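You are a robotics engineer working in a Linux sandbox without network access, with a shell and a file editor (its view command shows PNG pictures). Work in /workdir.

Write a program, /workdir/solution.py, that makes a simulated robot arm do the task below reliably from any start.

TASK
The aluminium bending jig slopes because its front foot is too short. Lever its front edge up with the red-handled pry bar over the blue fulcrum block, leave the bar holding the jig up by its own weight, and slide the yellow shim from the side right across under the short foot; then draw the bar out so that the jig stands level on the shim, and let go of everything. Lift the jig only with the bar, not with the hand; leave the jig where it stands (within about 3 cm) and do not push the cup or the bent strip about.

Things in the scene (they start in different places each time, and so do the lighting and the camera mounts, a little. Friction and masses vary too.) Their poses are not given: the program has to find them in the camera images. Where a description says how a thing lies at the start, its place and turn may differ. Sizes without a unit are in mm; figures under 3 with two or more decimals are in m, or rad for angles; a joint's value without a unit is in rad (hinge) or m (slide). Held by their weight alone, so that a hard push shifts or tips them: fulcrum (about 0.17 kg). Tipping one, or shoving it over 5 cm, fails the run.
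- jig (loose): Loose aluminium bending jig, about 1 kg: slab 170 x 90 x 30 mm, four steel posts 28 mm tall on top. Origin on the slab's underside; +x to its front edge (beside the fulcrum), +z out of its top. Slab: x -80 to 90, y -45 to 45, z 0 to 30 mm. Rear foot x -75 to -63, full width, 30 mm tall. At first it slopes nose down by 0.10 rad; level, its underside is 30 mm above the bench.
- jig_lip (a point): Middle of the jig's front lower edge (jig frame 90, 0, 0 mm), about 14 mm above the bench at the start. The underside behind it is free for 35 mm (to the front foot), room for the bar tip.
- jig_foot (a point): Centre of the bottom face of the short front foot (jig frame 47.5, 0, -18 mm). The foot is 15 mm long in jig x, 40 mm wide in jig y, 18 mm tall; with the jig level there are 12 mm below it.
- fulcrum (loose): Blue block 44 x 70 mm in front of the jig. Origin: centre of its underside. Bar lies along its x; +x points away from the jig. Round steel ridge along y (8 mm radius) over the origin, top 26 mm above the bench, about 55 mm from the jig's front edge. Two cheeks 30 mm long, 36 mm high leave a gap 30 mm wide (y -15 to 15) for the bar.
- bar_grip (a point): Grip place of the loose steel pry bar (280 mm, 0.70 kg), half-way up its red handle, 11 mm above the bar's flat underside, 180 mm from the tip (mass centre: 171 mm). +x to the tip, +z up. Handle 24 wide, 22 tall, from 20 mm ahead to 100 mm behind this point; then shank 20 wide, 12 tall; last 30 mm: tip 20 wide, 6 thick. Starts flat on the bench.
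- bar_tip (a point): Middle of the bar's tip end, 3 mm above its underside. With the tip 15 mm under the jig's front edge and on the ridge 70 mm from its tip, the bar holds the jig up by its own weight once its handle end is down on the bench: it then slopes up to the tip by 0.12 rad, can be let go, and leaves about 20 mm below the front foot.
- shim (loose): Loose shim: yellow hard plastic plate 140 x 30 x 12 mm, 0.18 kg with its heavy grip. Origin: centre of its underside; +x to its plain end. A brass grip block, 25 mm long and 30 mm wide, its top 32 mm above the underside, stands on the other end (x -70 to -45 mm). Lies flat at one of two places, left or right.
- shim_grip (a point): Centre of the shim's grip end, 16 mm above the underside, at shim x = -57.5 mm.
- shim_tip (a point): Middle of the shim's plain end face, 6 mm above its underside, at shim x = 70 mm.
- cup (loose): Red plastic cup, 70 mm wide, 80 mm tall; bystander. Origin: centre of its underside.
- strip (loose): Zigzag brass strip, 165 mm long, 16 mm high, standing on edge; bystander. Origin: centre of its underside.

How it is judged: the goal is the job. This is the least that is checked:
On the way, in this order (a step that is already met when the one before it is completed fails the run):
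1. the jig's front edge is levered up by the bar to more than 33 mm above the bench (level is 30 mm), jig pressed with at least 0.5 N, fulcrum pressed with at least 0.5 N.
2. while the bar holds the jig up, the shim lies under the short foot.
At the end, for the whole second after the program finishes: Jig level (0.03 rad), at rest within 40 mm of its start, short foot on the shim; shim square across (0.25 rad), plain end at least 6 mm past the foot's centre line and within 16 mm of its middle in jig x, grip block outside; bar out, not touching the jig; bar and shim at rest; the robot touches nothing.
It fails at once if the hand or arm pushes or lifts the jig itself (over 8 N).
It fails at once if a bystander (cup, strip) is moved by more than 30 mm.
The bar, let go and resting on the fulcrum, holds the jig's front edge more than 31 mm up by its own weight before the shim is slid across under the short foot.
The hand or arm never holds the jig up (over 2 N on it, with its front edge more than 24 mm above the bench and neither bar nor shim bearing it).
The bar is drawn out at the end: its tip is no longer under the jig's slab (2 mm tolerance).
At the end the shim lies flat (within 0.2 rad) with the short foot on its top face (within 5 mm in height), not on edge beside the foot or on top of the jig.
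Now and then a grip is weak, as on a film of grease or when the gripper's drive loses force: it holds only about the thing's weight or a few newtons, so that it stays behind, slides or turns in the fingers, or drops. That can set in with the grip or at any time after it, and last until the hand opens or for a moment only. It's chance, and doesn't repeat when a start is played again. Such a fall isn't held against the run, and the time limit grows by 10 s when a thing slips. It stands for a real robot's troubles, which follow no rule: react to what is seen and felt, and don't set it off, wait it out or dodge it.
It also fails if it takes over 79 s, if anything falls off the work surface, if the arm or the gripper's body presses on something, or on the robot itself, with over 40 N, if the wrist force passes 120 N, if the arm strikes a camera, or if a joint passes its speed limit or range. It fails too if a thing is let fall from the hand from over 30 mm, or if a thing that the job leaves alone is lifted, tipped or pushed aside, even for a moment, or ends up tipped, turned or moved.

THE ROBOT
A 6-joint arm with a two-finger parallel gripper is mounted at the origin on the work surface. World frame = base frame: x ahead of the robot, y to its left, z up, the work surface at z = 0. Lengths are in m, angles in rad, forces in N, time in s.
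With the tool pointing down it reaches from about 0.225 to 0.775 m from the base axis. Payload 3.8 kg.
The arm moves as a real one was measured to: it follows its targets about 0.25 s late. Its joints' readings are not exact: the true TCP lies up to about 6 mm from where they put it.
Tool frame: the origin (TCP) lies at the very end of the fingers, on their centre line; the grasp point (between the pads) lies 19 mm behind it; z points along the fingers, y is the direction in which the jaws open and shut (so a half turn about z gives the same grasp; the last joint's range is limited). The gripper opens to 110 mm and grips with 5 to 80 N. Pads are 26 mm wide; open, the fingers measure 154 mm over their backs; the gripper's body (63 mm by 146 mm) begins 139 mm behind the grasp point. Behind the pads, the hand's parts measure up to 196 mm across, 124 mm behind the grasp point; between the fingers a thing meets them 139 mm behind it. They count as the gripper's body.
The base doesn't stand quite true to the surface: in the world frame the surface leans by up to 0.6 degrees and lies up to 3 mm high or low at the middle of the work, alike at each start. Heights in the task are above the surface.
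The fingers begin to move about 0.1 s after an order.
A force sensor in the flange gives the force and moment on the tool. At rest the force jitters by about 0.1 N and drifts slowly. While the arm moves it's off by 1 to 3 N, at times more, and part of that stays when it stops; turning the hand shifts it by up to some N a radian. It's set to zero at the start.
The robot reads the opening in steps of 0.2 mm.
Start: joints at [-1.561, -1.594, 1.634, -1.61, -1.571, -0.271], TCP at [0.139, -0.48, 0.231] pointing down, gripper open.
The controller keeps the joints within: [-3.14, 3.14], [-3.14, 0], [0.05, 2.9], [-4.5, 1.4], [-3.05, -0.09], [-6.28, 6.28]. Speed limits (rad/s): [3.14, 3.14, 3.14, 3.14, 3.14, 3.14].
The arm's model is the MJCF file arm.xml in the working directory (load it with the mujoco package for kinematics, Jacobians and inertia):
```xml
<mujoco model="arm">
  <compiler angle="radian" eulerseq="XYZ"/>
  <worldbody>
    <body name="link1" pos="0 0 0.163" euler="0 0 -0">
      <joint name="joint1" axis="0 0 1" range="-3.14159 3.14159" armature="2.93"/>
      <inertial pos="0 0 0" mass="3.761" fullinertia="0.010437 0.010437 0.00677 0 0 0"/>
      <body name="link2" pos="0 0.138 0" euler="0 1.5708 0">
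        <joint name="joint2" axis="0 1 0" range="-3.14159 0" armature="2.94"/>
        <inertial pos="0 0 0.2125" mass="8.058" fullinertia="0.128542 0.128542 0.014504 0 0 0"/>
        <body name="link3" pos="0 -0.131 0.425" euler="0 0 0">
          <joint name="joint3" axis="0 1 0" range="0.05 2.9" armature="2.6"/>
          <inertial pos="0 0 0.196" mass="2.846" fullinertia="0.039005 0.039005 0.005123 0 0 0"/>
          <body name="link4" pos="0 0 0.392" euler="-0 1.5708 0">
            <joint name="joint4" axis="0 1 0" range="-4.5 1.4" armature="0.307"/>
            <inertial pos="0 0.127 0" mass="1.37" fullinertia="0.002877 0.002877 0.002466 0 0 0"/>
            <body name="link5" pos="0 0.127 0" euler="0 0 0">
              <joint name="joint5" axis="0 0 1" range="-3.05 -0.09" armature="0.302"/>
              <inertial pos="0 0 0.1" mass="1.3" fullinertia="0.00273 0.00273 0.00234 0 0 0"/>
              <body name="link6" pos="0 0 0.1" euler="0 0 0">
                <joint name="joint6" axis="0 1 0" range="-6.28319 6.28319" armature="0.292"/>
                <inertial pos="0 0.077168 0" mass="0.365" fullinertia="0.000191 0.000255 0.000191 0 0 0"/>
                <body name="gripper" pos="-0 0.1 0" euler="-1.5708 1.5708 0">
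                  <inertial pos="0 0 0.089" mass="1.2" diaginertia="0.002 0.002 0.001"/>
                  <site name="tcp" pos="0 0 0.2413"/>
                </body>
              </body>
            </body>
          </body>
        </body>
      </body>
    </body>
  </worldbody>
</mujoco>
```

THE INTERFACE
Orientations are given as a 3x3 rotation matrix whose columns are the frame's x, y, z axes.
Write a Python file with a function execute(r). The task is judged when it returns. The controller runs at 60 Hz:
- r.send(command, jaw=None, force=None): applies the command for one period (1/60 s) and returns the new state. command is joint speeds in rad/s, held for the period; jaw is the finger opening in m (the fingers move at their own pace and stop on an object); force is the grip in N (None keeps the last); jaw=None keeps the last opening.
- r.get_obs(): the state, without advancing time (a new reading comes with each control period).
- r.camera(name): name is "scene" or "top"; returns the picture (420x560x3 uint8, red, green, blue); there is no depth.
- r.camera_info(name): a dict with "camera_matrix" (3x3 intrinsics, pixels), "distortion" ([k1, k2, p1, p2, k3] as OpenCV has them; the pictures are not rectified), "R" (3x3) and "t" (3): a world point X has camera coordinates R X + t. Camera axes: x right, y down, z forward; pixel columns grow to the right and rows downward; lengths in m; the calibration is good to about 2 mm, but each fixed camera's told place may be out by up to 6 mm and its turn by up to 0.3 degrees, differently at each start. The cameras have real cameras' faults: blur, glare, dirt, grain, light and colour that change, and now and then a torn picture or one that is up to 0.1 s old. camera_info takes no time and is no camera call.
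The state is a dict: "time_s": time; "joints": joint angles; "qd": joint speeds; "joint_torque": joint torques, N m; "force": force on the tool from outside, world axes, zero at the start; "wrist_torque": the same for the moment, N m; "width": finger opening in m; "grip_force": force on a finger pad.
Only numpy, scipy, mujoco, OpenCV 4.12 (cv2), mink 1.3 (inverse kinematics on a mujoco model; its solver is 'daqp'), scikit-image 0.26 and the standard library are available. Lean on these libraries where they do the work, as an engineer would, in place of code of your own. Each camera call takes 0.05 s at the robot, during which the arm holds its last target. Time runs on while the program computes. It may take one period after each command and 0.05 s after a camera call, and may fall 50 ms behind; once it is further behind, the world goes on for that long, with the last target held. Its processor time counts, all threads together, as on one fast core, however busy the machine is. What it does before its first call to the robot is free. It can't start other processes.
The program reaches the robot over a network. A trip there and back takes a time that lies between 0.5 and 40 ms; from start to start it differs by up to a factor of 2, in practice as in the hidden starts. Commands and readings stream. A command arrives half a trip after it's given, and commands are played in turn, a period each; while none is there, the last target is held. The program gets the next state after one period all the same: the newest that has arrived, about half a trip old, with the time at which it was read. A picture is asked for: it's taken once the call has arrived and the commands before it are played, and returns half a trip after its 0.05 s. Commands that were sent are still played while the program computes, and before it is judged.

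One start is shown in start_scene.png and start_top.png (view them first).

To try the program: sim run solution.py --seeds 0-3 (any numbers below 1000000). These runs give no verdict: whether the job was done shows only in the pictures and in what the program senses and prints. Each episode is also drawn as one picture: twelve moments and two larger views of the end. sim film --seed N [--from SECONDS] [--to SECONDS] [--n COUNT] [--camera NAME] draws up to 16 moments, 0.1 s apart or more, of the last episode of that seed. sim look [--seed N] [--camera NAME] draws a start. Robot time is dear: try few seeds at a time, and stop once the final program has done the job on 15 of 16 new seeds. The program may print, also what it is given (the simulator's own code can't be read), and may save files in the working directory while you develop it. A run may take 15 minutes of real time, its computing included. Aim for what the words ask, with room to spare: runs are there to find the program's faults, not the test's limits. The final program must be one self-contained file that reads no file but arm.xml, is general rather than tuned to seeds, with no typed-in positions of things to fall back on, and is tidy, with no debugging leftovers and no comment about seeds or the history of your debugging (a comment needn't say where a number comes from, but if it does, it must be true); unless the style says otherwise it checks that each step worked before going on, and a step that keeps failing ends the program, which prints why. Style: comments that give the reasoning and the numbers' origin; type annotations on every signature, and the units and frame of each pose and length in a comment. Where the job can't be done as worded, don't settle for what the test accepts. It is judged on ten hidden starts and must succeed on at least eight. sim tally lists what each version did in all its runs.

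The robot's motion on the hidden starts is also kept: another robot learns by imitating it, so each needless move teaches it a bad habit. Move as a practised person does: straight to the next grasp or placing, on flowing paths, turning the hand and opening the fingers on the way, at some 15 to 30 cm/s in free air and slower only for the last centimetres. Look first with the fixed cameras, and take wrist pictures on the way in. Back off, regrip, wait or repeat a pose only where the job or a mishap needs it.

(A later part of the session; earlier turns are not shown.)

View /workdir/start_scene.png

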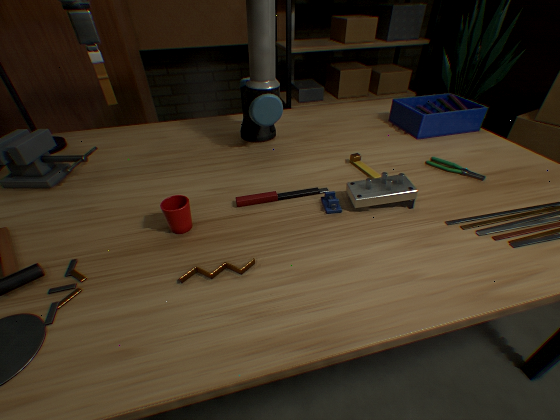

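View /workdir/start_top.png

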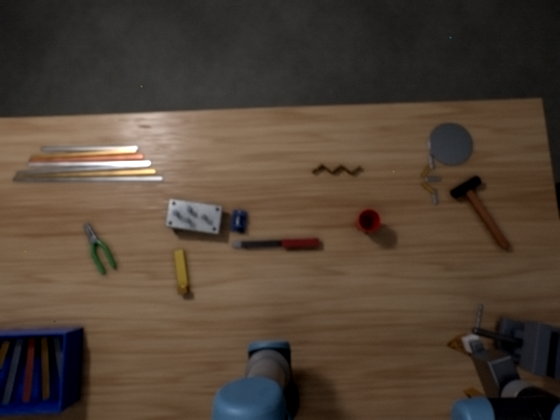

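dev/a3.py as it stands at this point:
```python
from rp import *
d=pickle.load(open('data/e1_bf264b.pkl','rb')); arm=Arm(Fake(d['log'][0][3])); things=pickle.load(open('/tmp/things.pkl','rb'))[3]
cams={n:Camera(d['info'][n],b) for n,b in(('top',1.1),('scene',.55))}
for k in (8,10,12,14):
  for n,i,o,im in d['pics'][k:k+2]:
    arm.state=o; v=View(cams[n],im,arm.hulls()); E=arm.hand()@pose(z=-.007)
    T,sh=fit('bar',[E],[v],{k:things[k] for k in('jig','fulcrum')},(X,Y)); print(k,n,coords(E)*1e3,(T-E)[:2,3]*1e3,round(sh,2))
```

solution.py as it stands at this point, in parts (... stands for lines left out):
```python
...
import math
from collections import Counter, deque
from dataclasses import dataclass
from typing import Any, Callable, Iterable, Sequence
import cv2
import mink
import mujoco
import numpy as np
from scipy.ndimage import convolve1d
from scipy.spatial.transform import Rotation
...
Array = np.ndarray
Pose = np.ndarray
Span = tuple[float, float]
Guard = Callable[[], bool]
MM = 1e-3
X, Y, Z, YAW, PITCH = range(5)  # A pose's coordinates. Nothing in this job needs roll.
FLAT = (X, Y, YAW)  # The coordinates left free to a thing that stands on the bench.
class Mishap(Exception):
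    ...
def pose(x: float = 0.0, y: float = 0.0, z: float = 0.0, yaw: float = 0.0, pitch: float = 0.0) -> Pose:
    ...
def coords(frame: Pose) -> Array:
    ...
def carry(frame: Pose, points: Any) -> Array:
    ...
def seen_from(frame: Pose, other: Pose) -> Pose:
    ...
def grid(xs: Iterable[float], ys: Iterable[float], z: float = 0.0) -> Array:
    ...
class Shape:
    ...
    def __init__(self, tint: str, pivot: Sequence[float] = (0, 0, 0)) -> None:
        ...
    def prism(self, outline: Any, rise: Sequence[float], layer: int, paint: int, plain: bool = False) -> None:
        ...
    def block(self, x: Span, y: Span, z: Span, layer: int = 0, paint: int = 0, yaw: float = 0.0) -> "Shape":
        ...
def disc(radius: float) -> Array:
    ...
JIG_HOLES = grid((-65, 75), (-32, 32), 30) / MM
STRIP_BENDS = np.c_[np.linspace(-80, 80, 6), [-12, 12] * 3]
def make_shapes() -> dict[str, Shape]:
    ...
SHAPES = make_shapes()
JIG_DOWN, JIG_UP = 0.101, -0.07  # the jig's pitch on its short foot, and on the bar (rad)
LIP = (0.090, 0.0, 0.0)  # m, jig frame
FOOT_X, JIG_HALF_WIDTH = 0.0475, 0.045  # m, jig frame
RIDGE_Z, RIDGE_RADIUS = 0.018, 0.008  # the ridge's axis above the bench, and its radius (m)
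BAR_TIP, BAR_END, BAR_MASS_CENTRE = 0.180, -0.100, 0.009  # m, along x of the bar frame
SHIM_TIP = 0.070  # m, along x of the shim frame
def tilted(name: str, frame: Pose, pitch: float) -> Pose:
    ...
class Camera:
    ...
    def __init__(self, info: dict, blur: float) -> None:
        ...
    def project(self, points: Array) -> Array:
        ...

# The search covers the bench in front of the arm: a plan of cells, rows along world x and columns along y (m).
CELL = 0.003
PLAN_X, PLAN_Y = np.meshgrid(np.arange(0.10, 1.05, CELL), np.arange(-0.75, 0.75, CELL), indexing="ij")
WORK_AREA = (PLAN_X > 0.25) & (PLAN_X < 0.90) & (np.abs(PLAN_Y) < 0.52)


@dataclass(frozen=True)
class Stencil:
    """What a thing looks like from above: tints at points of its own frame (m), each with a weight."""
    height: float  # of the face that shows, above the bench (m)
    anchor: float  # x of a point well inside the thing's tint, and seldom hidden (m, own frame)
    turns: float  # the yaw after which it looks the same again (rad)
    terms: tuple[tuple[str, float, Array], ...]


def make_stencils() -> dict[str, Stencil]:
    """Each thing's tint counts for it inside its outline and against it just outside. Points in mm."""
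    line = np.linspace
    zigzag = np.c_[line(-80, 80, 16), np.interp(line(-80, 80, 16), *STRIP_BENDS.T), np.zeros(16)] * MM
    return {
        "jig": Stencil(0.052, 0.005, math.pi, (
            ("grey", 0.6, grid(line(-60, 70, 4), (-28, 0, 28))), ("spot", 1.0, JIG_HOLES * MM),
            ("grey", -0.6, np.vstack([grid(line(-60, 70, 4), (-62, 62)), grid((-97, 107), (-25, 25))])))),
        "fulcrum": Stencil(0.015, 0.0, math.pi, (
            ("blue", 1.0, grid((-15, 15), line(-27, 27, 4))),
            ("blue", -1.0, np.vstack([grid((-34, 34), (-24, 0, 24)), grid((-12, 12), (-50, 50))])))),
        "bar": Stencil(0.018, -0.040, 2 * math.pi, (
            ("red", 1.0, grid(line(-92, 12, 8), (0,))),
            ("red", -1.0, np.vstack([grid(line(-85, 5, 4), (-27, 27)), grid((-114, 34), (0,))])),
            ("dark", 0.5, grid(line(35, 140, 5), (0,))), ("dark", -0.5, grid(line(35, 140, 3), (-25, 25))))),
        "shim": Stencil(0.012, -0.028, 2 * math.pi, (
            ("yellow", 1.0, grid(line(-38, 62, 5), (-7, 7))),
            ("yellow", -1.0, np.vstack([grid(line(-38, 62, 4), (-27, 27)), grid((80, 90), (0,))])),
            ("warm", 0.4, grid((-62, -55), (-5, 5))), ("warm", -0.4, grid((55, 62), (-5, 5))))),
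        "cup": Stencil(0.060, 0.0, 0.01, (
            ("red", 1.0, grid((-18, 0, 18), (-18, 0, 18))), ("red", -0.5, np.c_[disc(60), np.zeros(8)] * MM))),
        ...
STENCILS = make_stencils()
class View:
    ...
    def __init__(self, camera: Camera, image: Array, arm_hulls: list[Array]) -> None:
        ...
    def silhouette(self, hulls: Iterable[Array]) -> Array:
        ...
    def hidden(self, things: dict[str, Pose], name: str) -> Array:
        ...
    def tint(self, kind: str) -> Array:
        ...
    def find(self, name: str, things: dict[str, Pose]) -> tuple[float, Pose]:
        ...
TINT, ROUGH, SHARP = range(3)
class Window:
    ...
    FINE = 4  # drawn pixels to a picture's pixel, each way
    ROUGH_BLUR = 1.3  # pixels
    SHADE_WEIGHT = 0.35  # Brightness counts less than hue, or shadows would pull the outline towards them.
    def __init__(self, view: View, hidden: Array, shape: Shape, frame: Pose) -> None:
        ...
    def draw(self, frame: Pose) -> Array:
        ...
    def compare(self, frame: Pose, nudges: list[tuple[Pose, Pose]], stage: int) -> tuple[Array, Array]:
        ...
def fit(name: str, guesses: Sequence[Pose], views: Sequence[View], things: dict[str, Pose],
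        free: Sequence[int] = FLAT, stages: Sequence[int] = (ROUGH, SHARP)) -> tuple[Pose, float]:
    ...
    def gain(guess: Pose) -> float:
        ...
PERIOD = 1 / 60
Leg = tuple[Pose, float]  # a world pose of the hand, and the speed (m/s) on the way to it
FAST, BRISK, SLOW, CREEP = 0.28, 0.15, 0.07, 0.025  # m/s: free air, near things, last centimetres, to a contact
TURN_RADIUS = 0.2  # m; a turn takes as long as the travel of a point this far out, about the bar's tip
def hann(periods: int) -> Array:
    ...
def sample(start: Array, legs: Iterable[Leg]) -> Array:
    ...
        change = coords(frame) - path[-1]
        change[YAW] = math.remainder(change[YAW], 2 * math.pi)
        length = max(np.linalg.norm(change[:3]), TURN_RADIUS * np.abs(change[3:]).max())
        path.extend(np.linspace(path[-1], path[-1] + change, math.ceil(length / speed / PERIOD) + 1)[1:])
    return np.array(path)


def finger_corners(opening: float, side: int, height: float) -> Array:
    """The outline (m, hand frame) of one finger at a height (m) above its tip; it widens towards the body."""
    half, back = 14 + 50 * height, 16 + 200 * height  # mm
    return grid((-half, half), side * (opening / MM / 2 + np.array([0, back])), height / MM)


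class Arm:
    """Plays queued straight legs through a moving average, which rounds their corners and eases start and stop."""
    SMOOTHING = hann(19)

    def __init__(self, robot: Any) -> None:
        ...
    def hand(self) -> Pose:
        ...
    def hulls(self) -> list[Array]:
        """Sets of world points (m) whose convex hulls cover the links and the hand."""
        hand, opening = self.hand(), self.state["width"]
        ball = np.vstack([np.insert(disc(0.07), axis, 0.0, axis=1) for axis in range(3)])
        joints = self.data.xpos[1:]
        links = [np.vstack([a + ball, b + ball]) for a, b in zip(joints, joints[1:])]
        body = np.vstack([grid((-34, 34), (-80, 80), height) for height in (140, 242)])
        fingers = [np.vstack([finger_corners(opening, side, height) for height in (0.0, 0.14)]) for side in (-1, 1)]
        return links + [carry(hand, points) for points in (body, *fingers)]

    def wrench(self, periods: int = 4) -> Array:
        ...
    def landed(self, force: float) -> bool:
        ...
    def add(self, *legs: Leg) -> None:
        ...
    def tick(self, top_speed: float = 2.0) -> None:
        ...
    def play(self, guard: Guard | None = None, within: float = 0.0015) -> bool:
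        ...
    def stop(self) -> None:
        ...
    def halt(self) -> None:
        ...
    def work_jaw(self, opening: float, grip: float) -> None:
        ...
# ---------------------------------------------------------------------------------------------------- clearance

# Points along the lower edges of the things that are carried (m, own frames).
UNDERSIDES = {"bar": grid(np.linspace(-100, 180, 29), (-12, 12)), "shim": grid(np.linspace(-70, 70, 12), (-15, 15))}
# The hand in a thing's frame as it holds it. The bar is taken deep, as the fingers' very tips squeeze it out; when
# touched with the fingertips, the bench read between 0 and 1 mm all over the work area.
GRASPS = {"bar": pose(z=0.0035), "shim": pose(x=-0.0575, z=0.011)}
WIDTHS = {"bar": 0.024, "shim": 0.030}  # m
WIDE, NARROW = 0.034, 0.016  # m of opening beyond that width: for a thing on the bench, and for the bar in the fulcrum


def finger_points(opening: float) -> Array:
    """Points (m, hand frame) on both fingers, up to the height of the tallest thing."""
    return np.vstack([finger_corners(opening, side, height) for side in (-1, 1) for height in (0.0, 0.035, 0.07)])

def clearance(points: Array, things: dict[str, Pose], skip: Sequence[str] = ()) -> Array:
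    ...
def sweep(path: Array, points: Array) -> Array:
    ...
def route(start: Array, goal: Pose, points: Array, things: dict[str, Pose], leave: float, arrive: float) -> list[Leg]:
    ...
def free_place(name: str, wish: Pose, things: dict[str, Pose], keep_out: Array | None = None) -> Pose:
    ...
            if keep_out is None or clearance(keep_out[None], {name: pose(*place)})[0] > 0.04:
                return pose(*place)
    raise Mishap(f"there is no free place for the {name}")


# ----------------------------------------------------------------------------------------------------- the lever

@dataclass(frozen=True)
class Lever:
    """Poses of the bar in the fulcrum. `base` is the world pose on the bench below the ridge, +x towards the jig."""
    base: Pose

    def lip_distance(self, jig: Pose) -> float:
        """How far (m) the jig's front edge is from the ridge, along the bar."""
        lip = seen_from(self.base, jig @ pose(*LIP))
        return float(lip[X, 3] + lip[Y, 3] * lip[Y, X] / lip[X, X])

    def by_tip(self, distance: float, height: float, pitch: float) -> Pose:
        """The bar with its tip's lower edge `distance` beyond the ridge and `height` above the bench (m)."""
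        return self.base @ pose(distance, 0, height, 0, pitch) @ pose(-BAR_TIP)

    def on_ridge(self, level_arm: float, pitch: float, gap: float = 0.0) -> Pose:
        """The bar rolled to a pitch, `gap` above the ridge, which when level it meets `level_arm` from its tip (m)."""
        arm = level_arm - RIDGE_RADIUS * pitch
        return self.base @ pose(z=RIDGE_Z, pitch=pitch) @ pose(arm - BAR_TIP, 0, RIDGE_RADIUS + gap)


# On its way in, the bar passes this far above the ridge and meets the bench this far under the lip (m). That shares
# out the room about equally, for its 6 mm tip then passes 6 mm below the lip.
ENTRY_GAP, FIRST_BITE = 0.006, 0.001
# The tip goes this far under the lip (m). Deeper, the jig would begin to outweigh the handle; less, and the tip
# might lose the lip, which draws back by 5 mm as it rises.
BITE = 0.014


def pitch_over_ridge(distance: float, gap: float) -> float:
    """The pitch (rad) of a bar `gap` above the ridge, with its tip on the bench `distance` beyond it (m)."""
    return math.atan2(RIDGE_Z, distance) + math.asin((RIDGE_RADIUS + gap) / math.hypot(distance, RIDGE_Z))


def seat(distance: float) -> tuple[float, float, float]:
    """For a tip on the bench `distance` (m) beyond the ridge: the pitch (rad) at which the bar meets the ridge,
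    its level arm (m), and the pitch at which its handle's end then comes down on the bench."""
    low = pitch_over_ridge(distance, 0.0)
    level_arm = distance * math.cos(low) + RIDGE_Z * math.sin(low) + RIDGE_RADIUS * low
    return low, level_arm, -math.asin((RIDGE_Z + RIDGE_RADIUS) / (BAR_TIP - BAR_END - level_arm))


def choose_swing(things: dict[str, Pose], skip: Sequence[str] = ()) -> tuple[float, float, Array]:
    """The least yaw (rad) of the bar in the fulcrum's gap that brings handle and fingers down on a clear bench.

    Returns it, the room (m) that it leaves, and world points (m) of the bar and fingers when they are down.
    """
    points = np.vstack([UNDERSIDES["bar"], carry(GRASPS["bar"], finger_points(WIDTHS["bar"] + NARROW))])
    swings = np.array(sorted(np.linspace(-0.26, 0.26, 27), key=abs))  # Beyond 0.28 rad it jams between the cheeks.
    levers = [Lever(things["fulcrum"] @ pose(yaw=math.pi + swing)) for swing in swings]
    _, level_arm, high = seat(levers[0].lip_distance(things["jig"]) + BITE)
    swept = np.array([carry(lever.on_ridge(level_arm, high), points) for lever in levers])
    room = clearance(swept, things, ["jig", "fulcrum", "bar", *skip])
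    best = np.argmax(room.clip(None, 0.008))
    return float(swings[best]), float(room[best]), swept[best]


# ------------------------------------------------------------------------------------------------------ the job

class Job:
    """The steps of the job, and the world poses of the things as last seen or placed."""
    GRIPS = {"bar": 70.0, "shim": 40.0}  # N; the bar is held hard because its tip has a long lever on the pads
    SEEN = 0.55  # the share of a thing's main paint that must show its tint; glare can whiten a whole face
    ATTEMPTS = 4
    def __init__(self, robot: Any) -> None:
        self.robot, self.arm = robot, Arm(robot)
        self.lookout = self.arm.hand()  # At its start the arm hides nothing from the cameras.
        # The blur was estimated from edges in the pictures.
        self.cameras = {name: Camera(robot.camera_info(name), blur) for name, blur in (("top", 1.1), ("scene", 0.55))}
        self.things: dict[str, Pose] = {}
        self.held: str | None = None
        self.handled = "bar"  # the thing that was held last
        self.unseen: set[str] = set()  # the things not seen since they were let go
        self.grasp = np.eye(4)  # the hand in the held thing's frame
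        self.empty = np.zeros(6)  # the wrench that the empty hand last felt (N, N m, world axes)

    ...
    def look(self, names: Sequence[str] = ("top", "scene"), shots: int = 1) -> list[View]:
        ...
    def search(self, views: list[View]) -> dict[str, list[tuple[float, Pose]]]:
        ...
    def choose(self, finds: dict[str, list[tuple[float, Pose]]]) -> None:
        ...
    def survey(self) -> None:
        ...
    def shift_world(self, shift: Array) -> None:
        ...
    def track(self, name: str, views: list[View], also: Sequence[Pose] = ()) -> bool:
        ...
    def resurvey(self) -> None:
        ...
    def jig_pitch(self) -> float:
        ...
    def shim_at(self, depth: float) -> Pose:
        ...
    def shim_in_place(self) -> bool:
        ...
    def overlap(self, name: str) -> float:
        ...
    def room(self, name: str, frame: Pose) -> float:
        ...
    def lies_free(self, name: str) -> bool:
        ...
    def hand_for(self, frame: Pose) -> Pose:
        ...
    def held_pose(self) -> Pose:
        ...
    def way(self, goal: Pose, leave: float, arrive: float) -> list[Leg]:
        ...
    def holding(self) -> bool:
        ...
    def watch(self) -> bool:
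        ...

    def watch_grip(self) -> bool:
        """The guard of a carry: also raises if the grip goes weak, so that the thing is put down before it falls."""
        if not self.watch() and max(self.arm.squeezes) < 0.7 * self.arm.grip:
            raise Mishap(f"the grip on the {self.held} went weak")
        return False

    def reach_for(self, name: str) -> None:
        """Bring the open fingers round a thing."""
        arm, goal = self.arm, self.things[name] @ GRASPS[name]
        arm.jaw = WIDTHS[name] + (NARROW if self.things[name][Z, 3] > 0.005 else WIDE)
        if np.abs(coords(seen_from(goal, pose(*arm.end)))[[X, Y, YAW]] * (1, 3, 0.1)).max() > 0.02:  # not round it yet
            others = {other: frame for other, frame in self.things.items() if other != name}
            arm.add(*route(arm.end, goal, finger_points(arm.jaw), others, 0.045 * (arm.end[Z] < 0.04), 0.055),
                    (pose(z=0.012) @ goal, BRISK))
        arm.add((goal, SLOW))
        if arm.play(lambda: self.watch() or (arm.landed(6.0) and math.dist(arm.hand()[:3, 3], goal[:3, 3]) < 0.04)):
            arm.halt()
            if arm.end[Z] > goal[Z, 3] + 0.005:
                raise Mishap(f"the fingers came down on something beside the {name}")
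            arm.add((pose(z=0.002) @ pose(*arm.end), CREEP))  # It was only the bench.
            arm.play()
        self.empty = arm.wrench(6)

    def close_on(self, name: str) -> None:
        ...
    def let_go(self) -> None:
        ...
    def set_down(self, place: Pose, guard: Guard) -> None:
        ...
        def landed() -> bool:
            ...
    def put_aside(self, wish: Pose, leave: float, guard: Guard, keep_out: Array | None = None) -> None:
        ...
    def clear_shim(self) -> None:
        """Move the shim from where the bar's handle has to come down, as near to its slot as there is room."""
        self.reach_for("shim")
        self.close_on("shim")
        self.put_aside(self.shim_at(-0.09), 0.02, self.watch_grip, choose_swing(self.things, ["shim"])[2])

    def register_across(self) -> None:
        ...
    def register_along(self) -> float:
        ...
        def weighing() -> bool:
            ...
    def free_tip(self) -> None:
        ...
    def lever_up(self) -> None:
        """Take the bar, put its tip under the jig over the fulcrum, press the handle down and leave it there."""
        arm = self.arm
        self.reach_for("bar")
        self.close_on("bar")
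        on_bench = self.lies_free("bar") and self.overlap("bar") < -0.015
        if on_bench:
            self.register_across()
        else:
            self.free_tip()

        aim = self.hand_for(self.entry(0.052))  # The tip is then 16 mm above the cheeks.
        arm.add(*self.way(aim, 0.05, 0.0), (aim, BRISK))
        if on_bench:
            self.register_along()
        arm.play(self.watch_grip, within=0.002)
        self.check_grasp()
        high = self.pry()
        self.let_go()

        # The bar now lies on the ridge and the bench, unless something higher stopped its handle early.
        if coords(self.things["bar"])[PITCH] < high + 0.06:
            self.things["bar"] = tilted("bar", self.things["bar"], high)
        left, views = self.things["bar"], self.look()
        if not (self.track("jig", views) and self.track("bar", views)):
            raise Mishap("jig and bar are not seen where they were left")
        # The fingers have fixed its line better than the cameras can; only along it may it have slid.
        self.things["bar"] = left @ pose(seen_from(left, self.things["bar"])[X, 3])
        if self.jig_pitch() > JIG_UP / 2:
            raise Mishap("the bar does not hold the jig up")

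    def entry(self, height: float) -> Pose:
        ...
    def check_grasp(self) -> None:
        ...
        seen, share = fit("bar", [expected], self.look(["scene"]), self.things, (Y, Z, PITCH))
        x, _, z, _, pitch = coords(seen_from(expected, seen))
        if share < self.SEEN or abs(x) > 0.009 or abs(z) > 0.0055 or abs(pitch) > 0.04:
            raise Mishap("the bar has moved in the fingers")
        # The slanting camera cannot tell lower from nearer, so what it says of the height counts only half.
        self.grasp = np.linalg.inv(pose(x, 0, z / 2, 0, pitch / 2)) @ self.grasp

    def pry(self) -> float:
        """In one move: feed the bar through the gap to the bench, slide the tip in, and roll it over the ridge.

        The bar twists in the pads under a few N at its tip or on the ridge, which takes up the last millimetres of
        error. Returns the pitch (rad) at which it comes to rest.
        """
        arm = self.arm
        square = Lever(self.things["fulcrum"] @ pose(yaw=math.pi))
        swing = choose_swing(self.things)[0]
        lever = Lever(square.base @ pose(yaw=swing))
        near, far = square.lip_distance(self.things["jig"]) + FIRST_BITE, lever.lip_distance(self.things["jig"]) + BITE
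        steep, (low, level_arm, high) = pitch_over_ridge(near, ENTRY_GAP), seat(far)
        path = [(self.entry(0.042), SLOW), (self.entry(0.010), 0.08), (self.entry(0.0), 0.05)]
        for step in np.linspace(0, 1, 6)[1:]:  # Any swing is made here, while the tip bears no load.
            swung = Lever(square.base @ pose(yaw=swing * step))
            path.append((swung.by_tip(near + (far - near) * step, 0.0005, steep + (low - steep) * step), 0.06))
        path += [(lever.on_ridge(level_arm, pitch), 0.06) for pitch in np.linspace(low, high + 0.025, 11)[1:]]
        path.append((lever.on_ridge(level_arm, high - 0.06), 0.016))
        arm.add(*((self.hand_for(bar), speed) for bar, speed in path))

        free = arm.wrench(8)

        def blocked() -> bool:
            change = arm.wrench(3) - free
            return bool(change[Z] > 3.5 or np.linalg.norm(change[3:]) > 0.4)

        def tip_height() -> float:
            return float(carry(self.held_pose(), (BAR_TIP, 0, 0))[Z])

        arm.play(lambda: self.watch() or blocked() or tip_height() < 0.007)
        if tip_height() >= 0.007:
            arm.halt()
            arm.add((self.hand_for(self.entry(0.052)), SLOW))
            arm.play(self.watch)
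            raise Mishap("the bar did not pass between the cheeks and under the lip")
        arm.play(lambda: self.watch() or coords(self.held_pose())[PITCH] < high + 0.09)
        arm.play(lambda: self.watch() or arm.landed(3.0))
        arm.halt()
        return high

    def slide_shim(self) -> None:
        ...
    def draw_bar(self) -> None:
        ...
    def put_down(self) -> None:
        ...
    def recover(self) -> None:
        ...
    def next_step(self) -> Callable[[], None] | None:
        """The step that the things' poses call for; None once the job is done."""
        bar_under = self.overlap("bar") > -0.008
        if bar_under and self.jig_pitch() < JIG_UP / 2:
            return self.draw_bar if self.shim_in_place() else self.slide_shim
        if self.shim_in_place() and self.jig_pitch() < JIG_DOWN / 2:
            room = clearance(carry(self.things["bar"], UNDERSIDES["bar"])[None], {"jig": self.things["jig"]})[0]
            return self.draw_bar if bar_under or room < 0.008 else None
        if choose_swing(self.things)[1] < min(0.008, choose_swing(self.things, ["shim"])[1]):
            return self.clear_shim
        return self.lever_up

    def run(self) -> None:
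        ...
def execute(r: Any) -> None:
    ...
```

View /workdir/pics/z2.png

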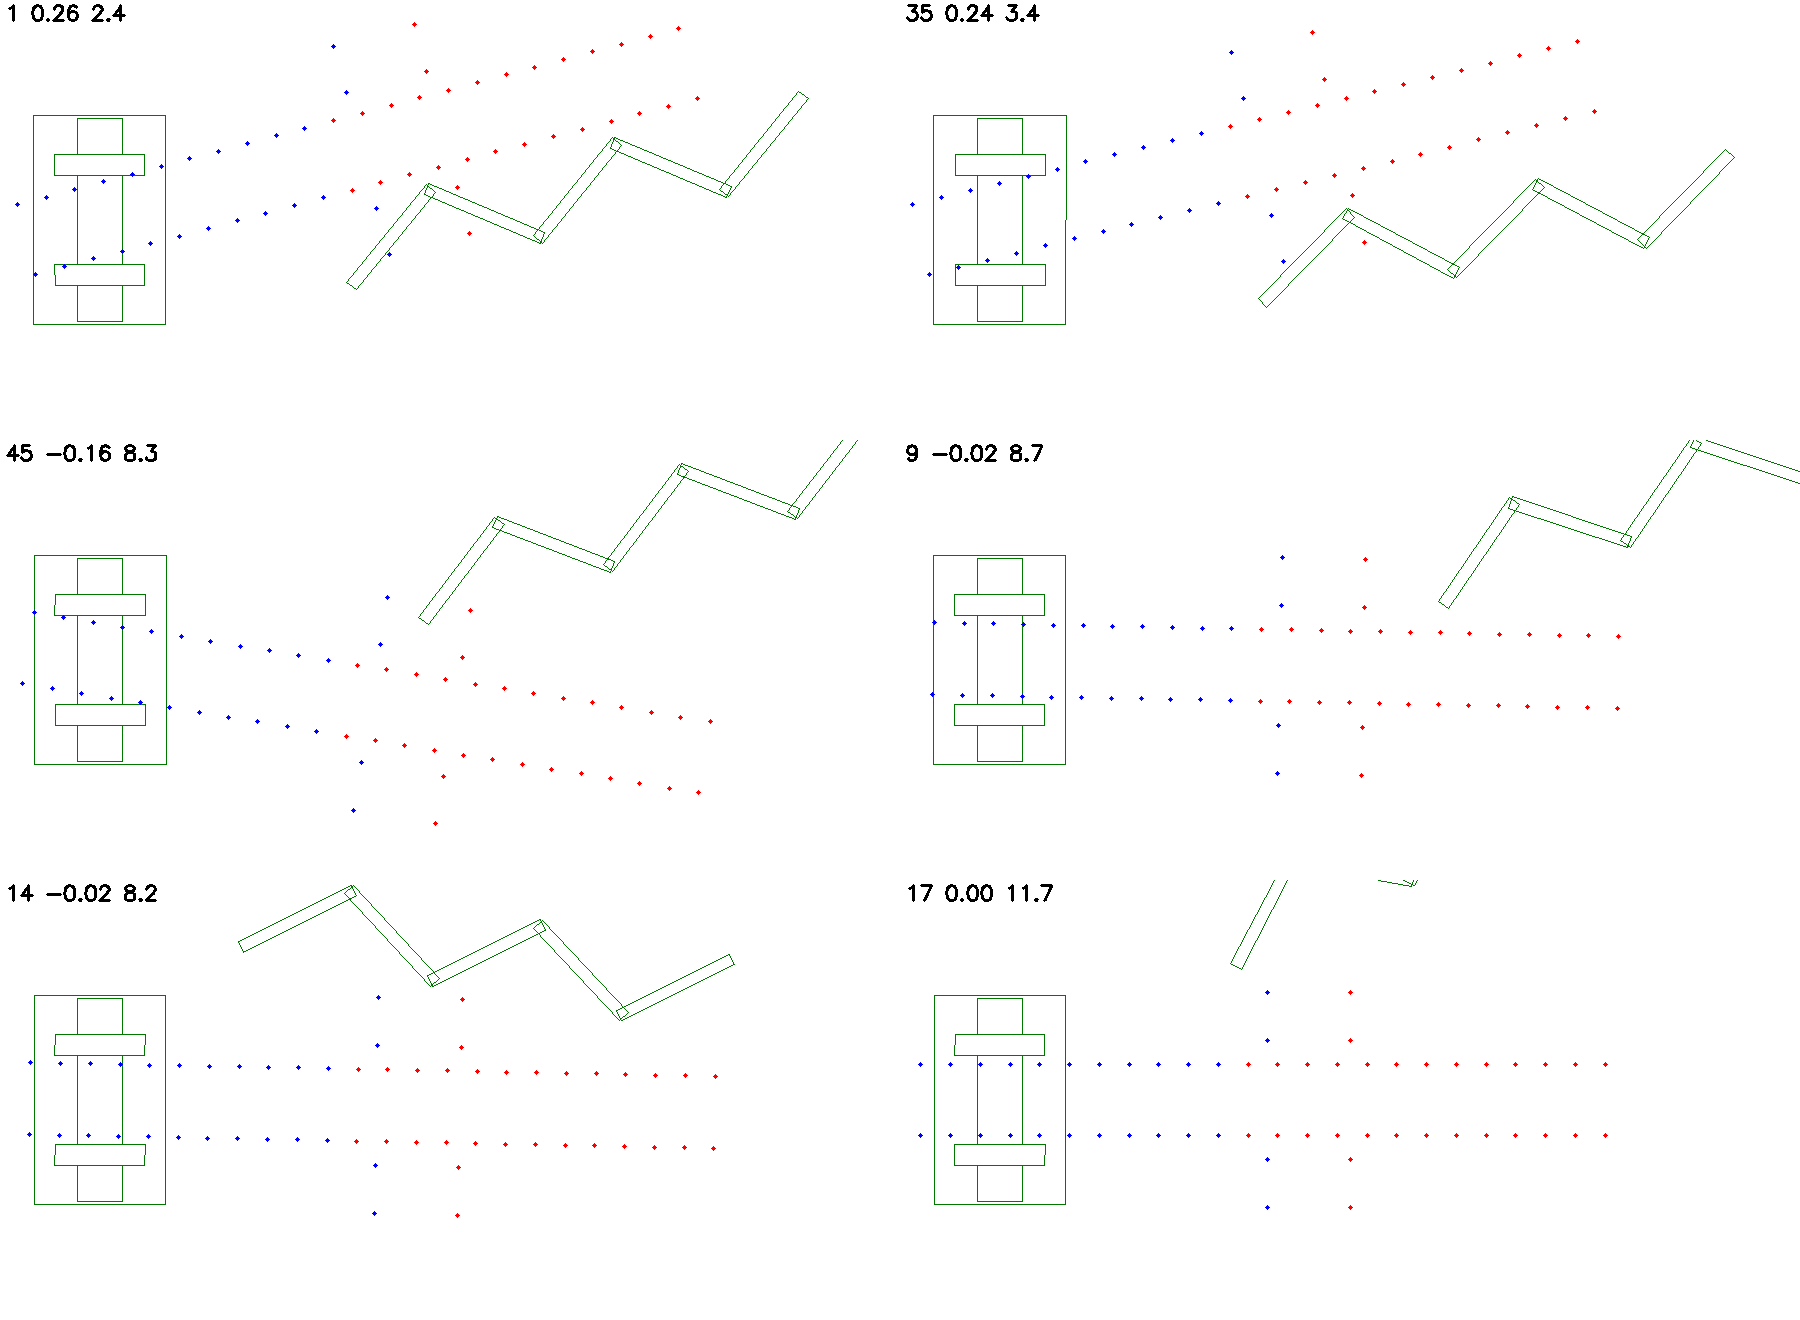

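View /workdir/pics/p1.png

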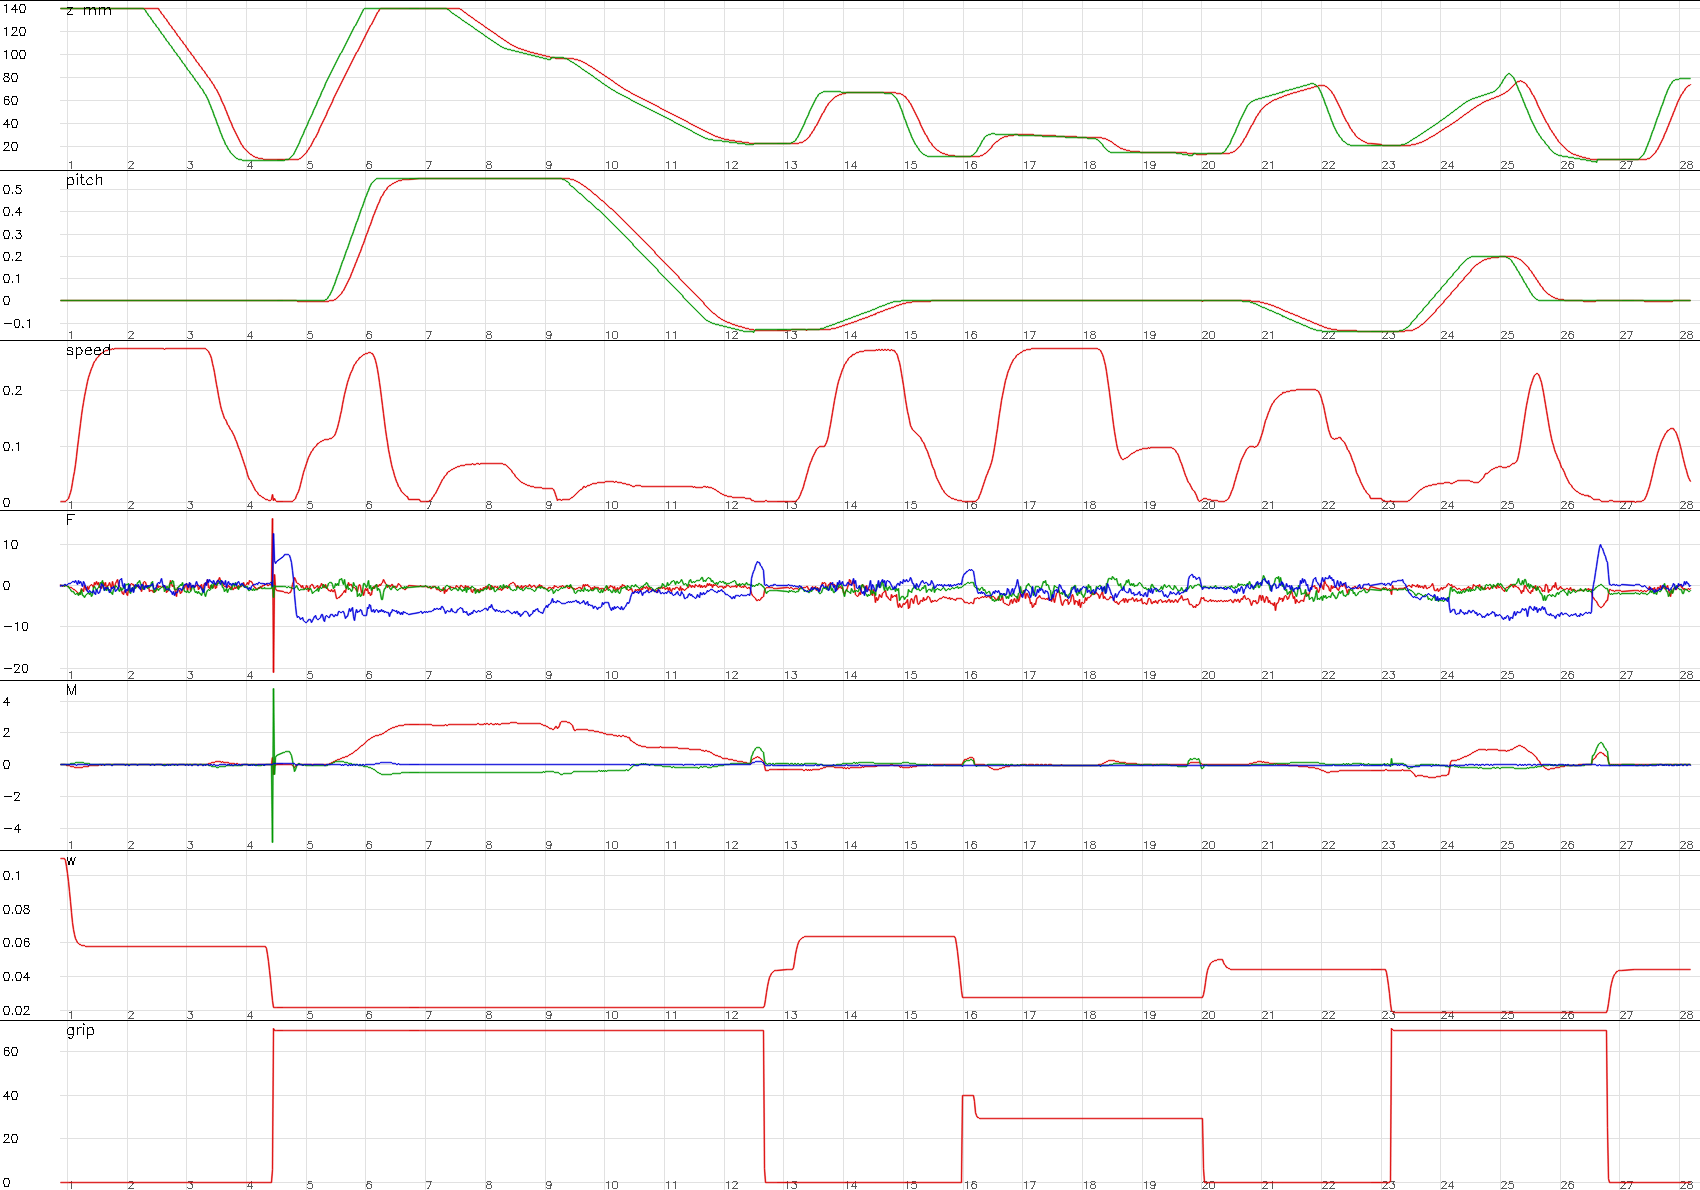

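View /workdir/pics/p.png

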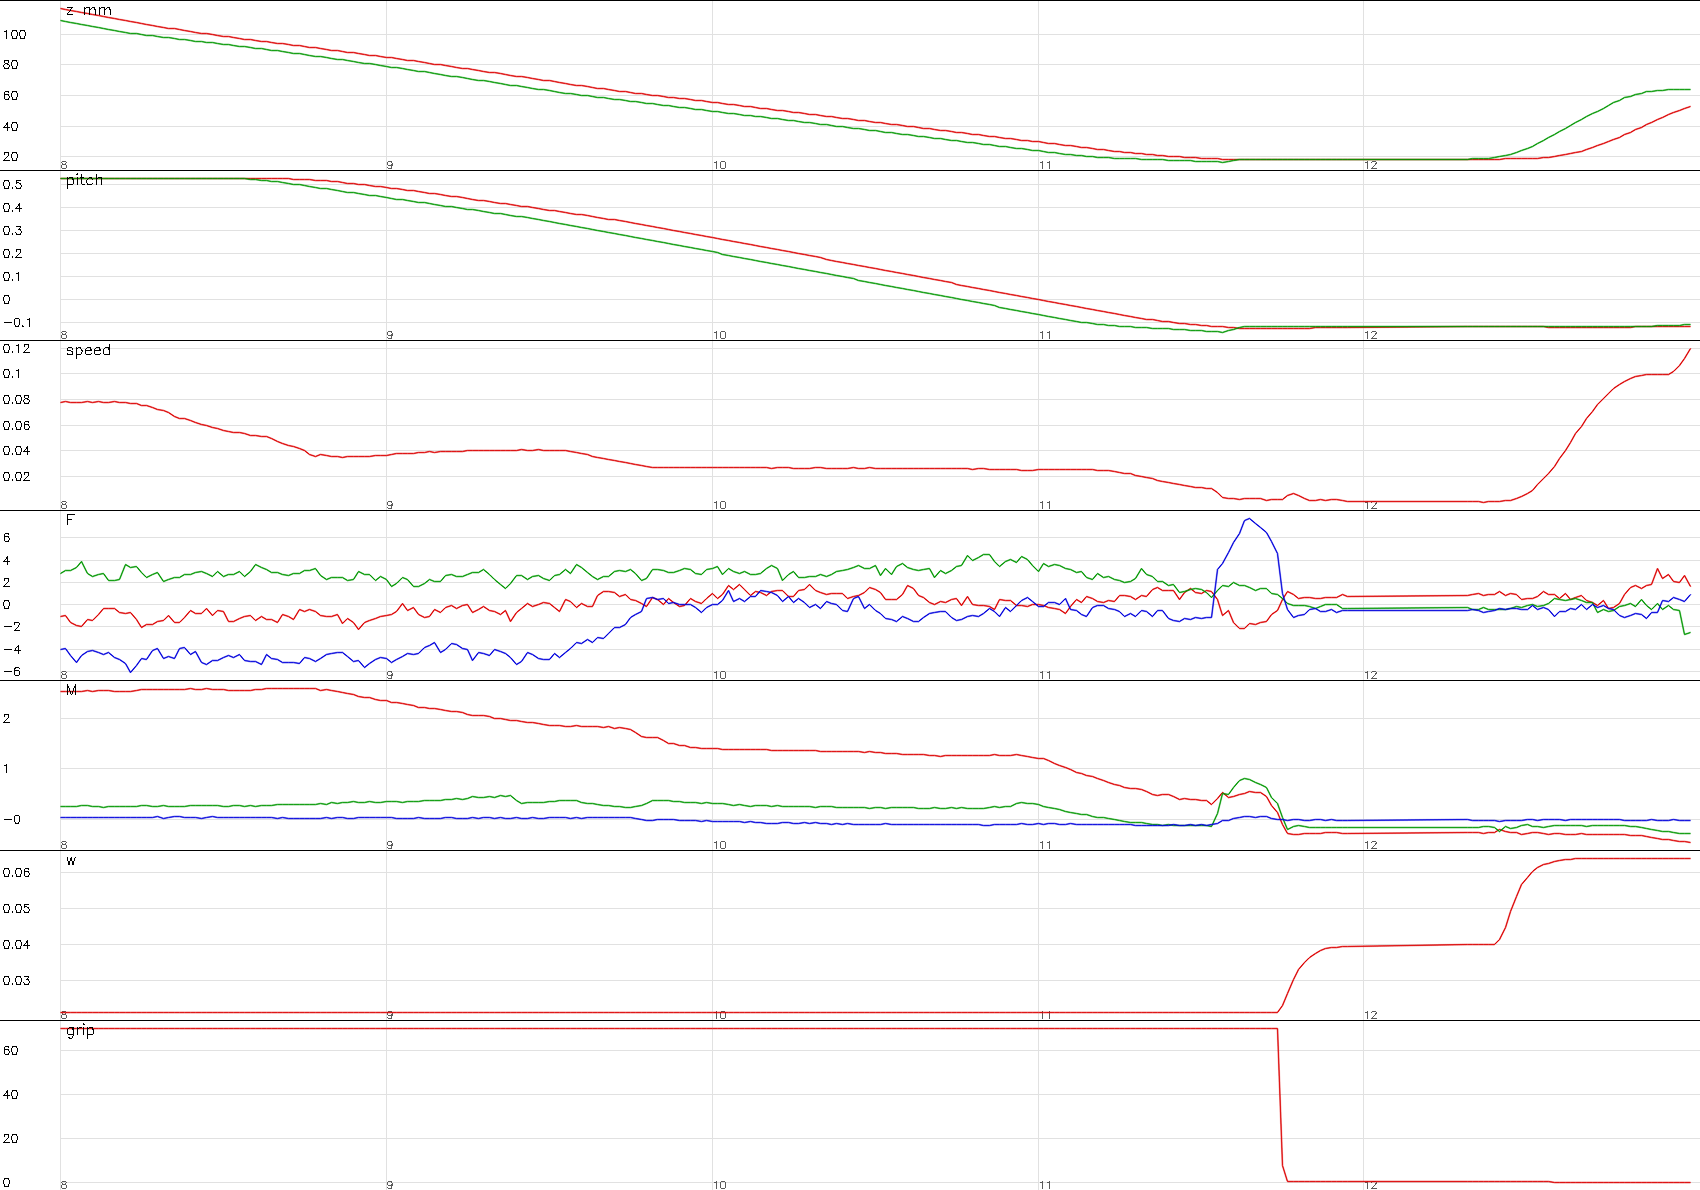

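```bash
cd /workdir && python - <<'E'
s=open('solution.py').read()
def rep(a,b,n=1):
    global s
    assert s.count(a)==n,(s.count(a),a)
    s=s.replace(a,b)
rep('''def finger_corners(opening: float, side: int, height: float) -> Array:
    """The outline (m, hand frame) of one finger at a height (m) above its tip; it widens towards the body."""
    half, back = 14 + 50 * height, 16 + 200 * height  # mm
    return grid((-half, half), side * (opening / MM / 2 + np.array([0, back])), height / MM)
''','''def finger_outline(opening: float, side: int, height: float) -> Array:
    """Points (m, hand frame) round one finger at a height (m) above its tip, too close for the strip to pass between.

    A finger widens towards the body; these sizes hold it with a little to spare in the pictures.
    """
    half, back = 14 + 50 * height, 16 + 200 * height  # mm
    return grid(np.linspace(-half, half, 5), side * (opening / MM / 2 + np.array([0, back])), height / MM)
''')
rep('finger_corners(','finger_outline(',2)
rep('''WIDTHS = {"bar": 0.024, "shim": 0.030}  # m
''','''SHALLOW_GRASP = pose(z=0.009)  # With the bar's handle down on the bench, the fingertips then stay above the strip.
WIDTHS = {"bar": 0.024, "shim": 0.030}  # m
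''')
a=s.index('def choose_swing'); b=s.index('# ------------------------------------------------------------------------------------------------------ the job')
s=s[:a]+'''@dataclass(frozen=True)
class Stance:
    """A way to work the bar so that its handle and the fingers come down on a clear bench."""
    swing: float  # the bar's yaw in the fulcrum's gap (rad)
    grasp: Pose  # the hand in the bar's frame
    room: float  # left between them and the other things (m), counted up to AMPLE
    points: Array  # on bar and fingers when they are down (m, world)


def choose_stance(things: dict[str, Pose], skip: Sequence[str] = ()) -> Stance:
    """The stance with most room among the `things` not in `skip`; of equals, the deep grasp and the least swing."""
    swings = sorted(np.linspace(-0.26, 0.26, 27), key=abs)  # Beyond 0.28 rad the bar jams between the cheeks.
    levers = [Lever(things["fulcrum"] @ pose(yaw=math.pi + swing)) for swing in swings]
    _, level_arm, high = seat(levers[0].lip_distance(things["jig"]) + BITE)
    down = np.array([coords(lever.on_ridge(level_arm, high)) for lever in levers])
    grasps = GRASPS["bar"], SHALLOW_GRASP
    swept = [sweep(down, points) for points in
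             (UNDERSIDES["bar"], *(carry(grasp, finger_points(WIDTHS["bar"] + NARROW)) for grasp in grasps))]
    rooms = np.array([clearance(part, things, ["jig", "fulcrum", "bar", *skip]) for part in swept]).clip(1e-4, AMPLE)
    g, i = np.unravel_index(np.argmax(rooms[0] * rooms[1:]), rooms[1:].shape)  # A product, as both need room.
    return Stance(swings[i], grasps[g], min(rooms[0, i], rooms[1 + g, i]), np.vstack([swept[0][i], swept[1 + g][i]]))


'''+s[b:]
rep('''BITE = 0.014
''','''BITE = 0.014
AMPLE = 0.008  # m of room; about twice what the registered cameras and the arm are out by
''')
rep('''    def reach_for(self, name: str) -> None:
        """Bring the open fingers round a thing."""
        arm, goal = self.arm, self.things[name] @ GRASPS[name]
        arm.jaw = WIDTHS[name] + (NARROW if self.things[name][Z, 3] > 0.005 else WIDE)
''','''    def reach_for(self, name: str) -> None:
        """Bring the open fingers round a thing."""
        arm, goal = self.arm, self.things[name] @ self.grasps[name]
        opening = WIDTHS[name] + (NARROW if self.things[name][Z, 3] > 0.005 else WIDE)
''')
rep('finger_points(arm.jaw), others, 0.045','finger_points(opening), others, 0.045')
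rep('''        if arm.play(lambda: self.watch() or (arm.landed(6.0) and math.dist(arm.hand()[:3, 3], goal[:3, 3]) < 0.04)):
            arm.halt()
''','''
        def touched() -> bool:
            hand = arm.hand()[:3, 3]
            if hand[Z] > 0.035:  # Any lower, the moving fingers might knock what lies beside them.
                arm.jaw = opening
            return self.watch() or (arm.landed(6.0) and math.dist(hand, goal[:3, 3]) < 0.04)

        if arm.play(touched):
            arm.halt()
''')
rep('choose_swing(self.things, ["shim"])[2])','choose_stance(self.things, ["shim"]).points)')
rep('''        self.grasp = np.eye(4)  # the hand in the held thing's frame
''','''        self.grasps = dict(GRASPS)  # the hand in each thing's frame, as it is to take it
        self.grasp = np.eye(4)  # the hand in the held thing's frame, as it has taken it
''')
rep('''        arm = self.arm
        self.reach_for("bar")
        self.close_on("bar")
''','''        arm, stance = self.arm, choose_stance(self.things)
        self.grasps["bar"] = stance.grasp
        self.reach_for("bar")
        self.close_on("bar")
''')
rep('high = self.pry()','high = self.pry(stance.swing)')
rep('''    def pry(self) -> float:
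        """In one move: feed the bar through the gap to the bench, slide the tip in, and roll it over the ridge.
''','''    def pry(self, swing: float) -> float:
        """In one move: feed the bar through the gap to the bench, slide the tip in, and roll it over the ridge.
''')
rep('''        error. Returns the pitch (rad) at which it comes to rest.''','''        error. It ends yawed by `swing` (rad) in the gap. Returns the pitch (rad) at which it comes to rest.''')
rep('''        swing = choose_swing(self.things)[0]
''','')
rep('''        if choose_swing(self.things)[1] < min(0.008, choose_swing(self.things, ["shim"])[1]):
''','''        room = choose_stance(self.things).room
        if room < AMPLE and room < choose_stance(self.things, ["shim"]).room:
''')
open('solution.py','w').write(s)
E
python - <<'E'
import sys;sys.path.insert(0,'/workdir')
import os;os.chdir('/workdir')
import pickle,time
from solution import *
A=pickle.load(open('/tmp/things.pkl','rb'))
for s,T in enumerate(A):
    t=time.time();a=choose_stance(T);t=time.time()-t;b=choose_stance(T,['shim'])
    if a.swing or a.room<AMPLE or a.grasp[2,3]>.005: print(s,round(a.swing,2),a.grasp[2,3],round(a.room*1e3,1),round(b.room*1e3,1),round(t,3))
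E
```

```text
0 0.0 0.0035 0.1 8.0 0.007
1 0.26 0.009 4.8 4.8 0.007
9 -0.02 0.0035 8.0 8.0 0.007
14 -0.06 0.0035 8.0 8.0 0.007
35 0.24 0.009 5.0 5.0 0.004
45 -0.26 0.009 7.4 7.4 0.005
```

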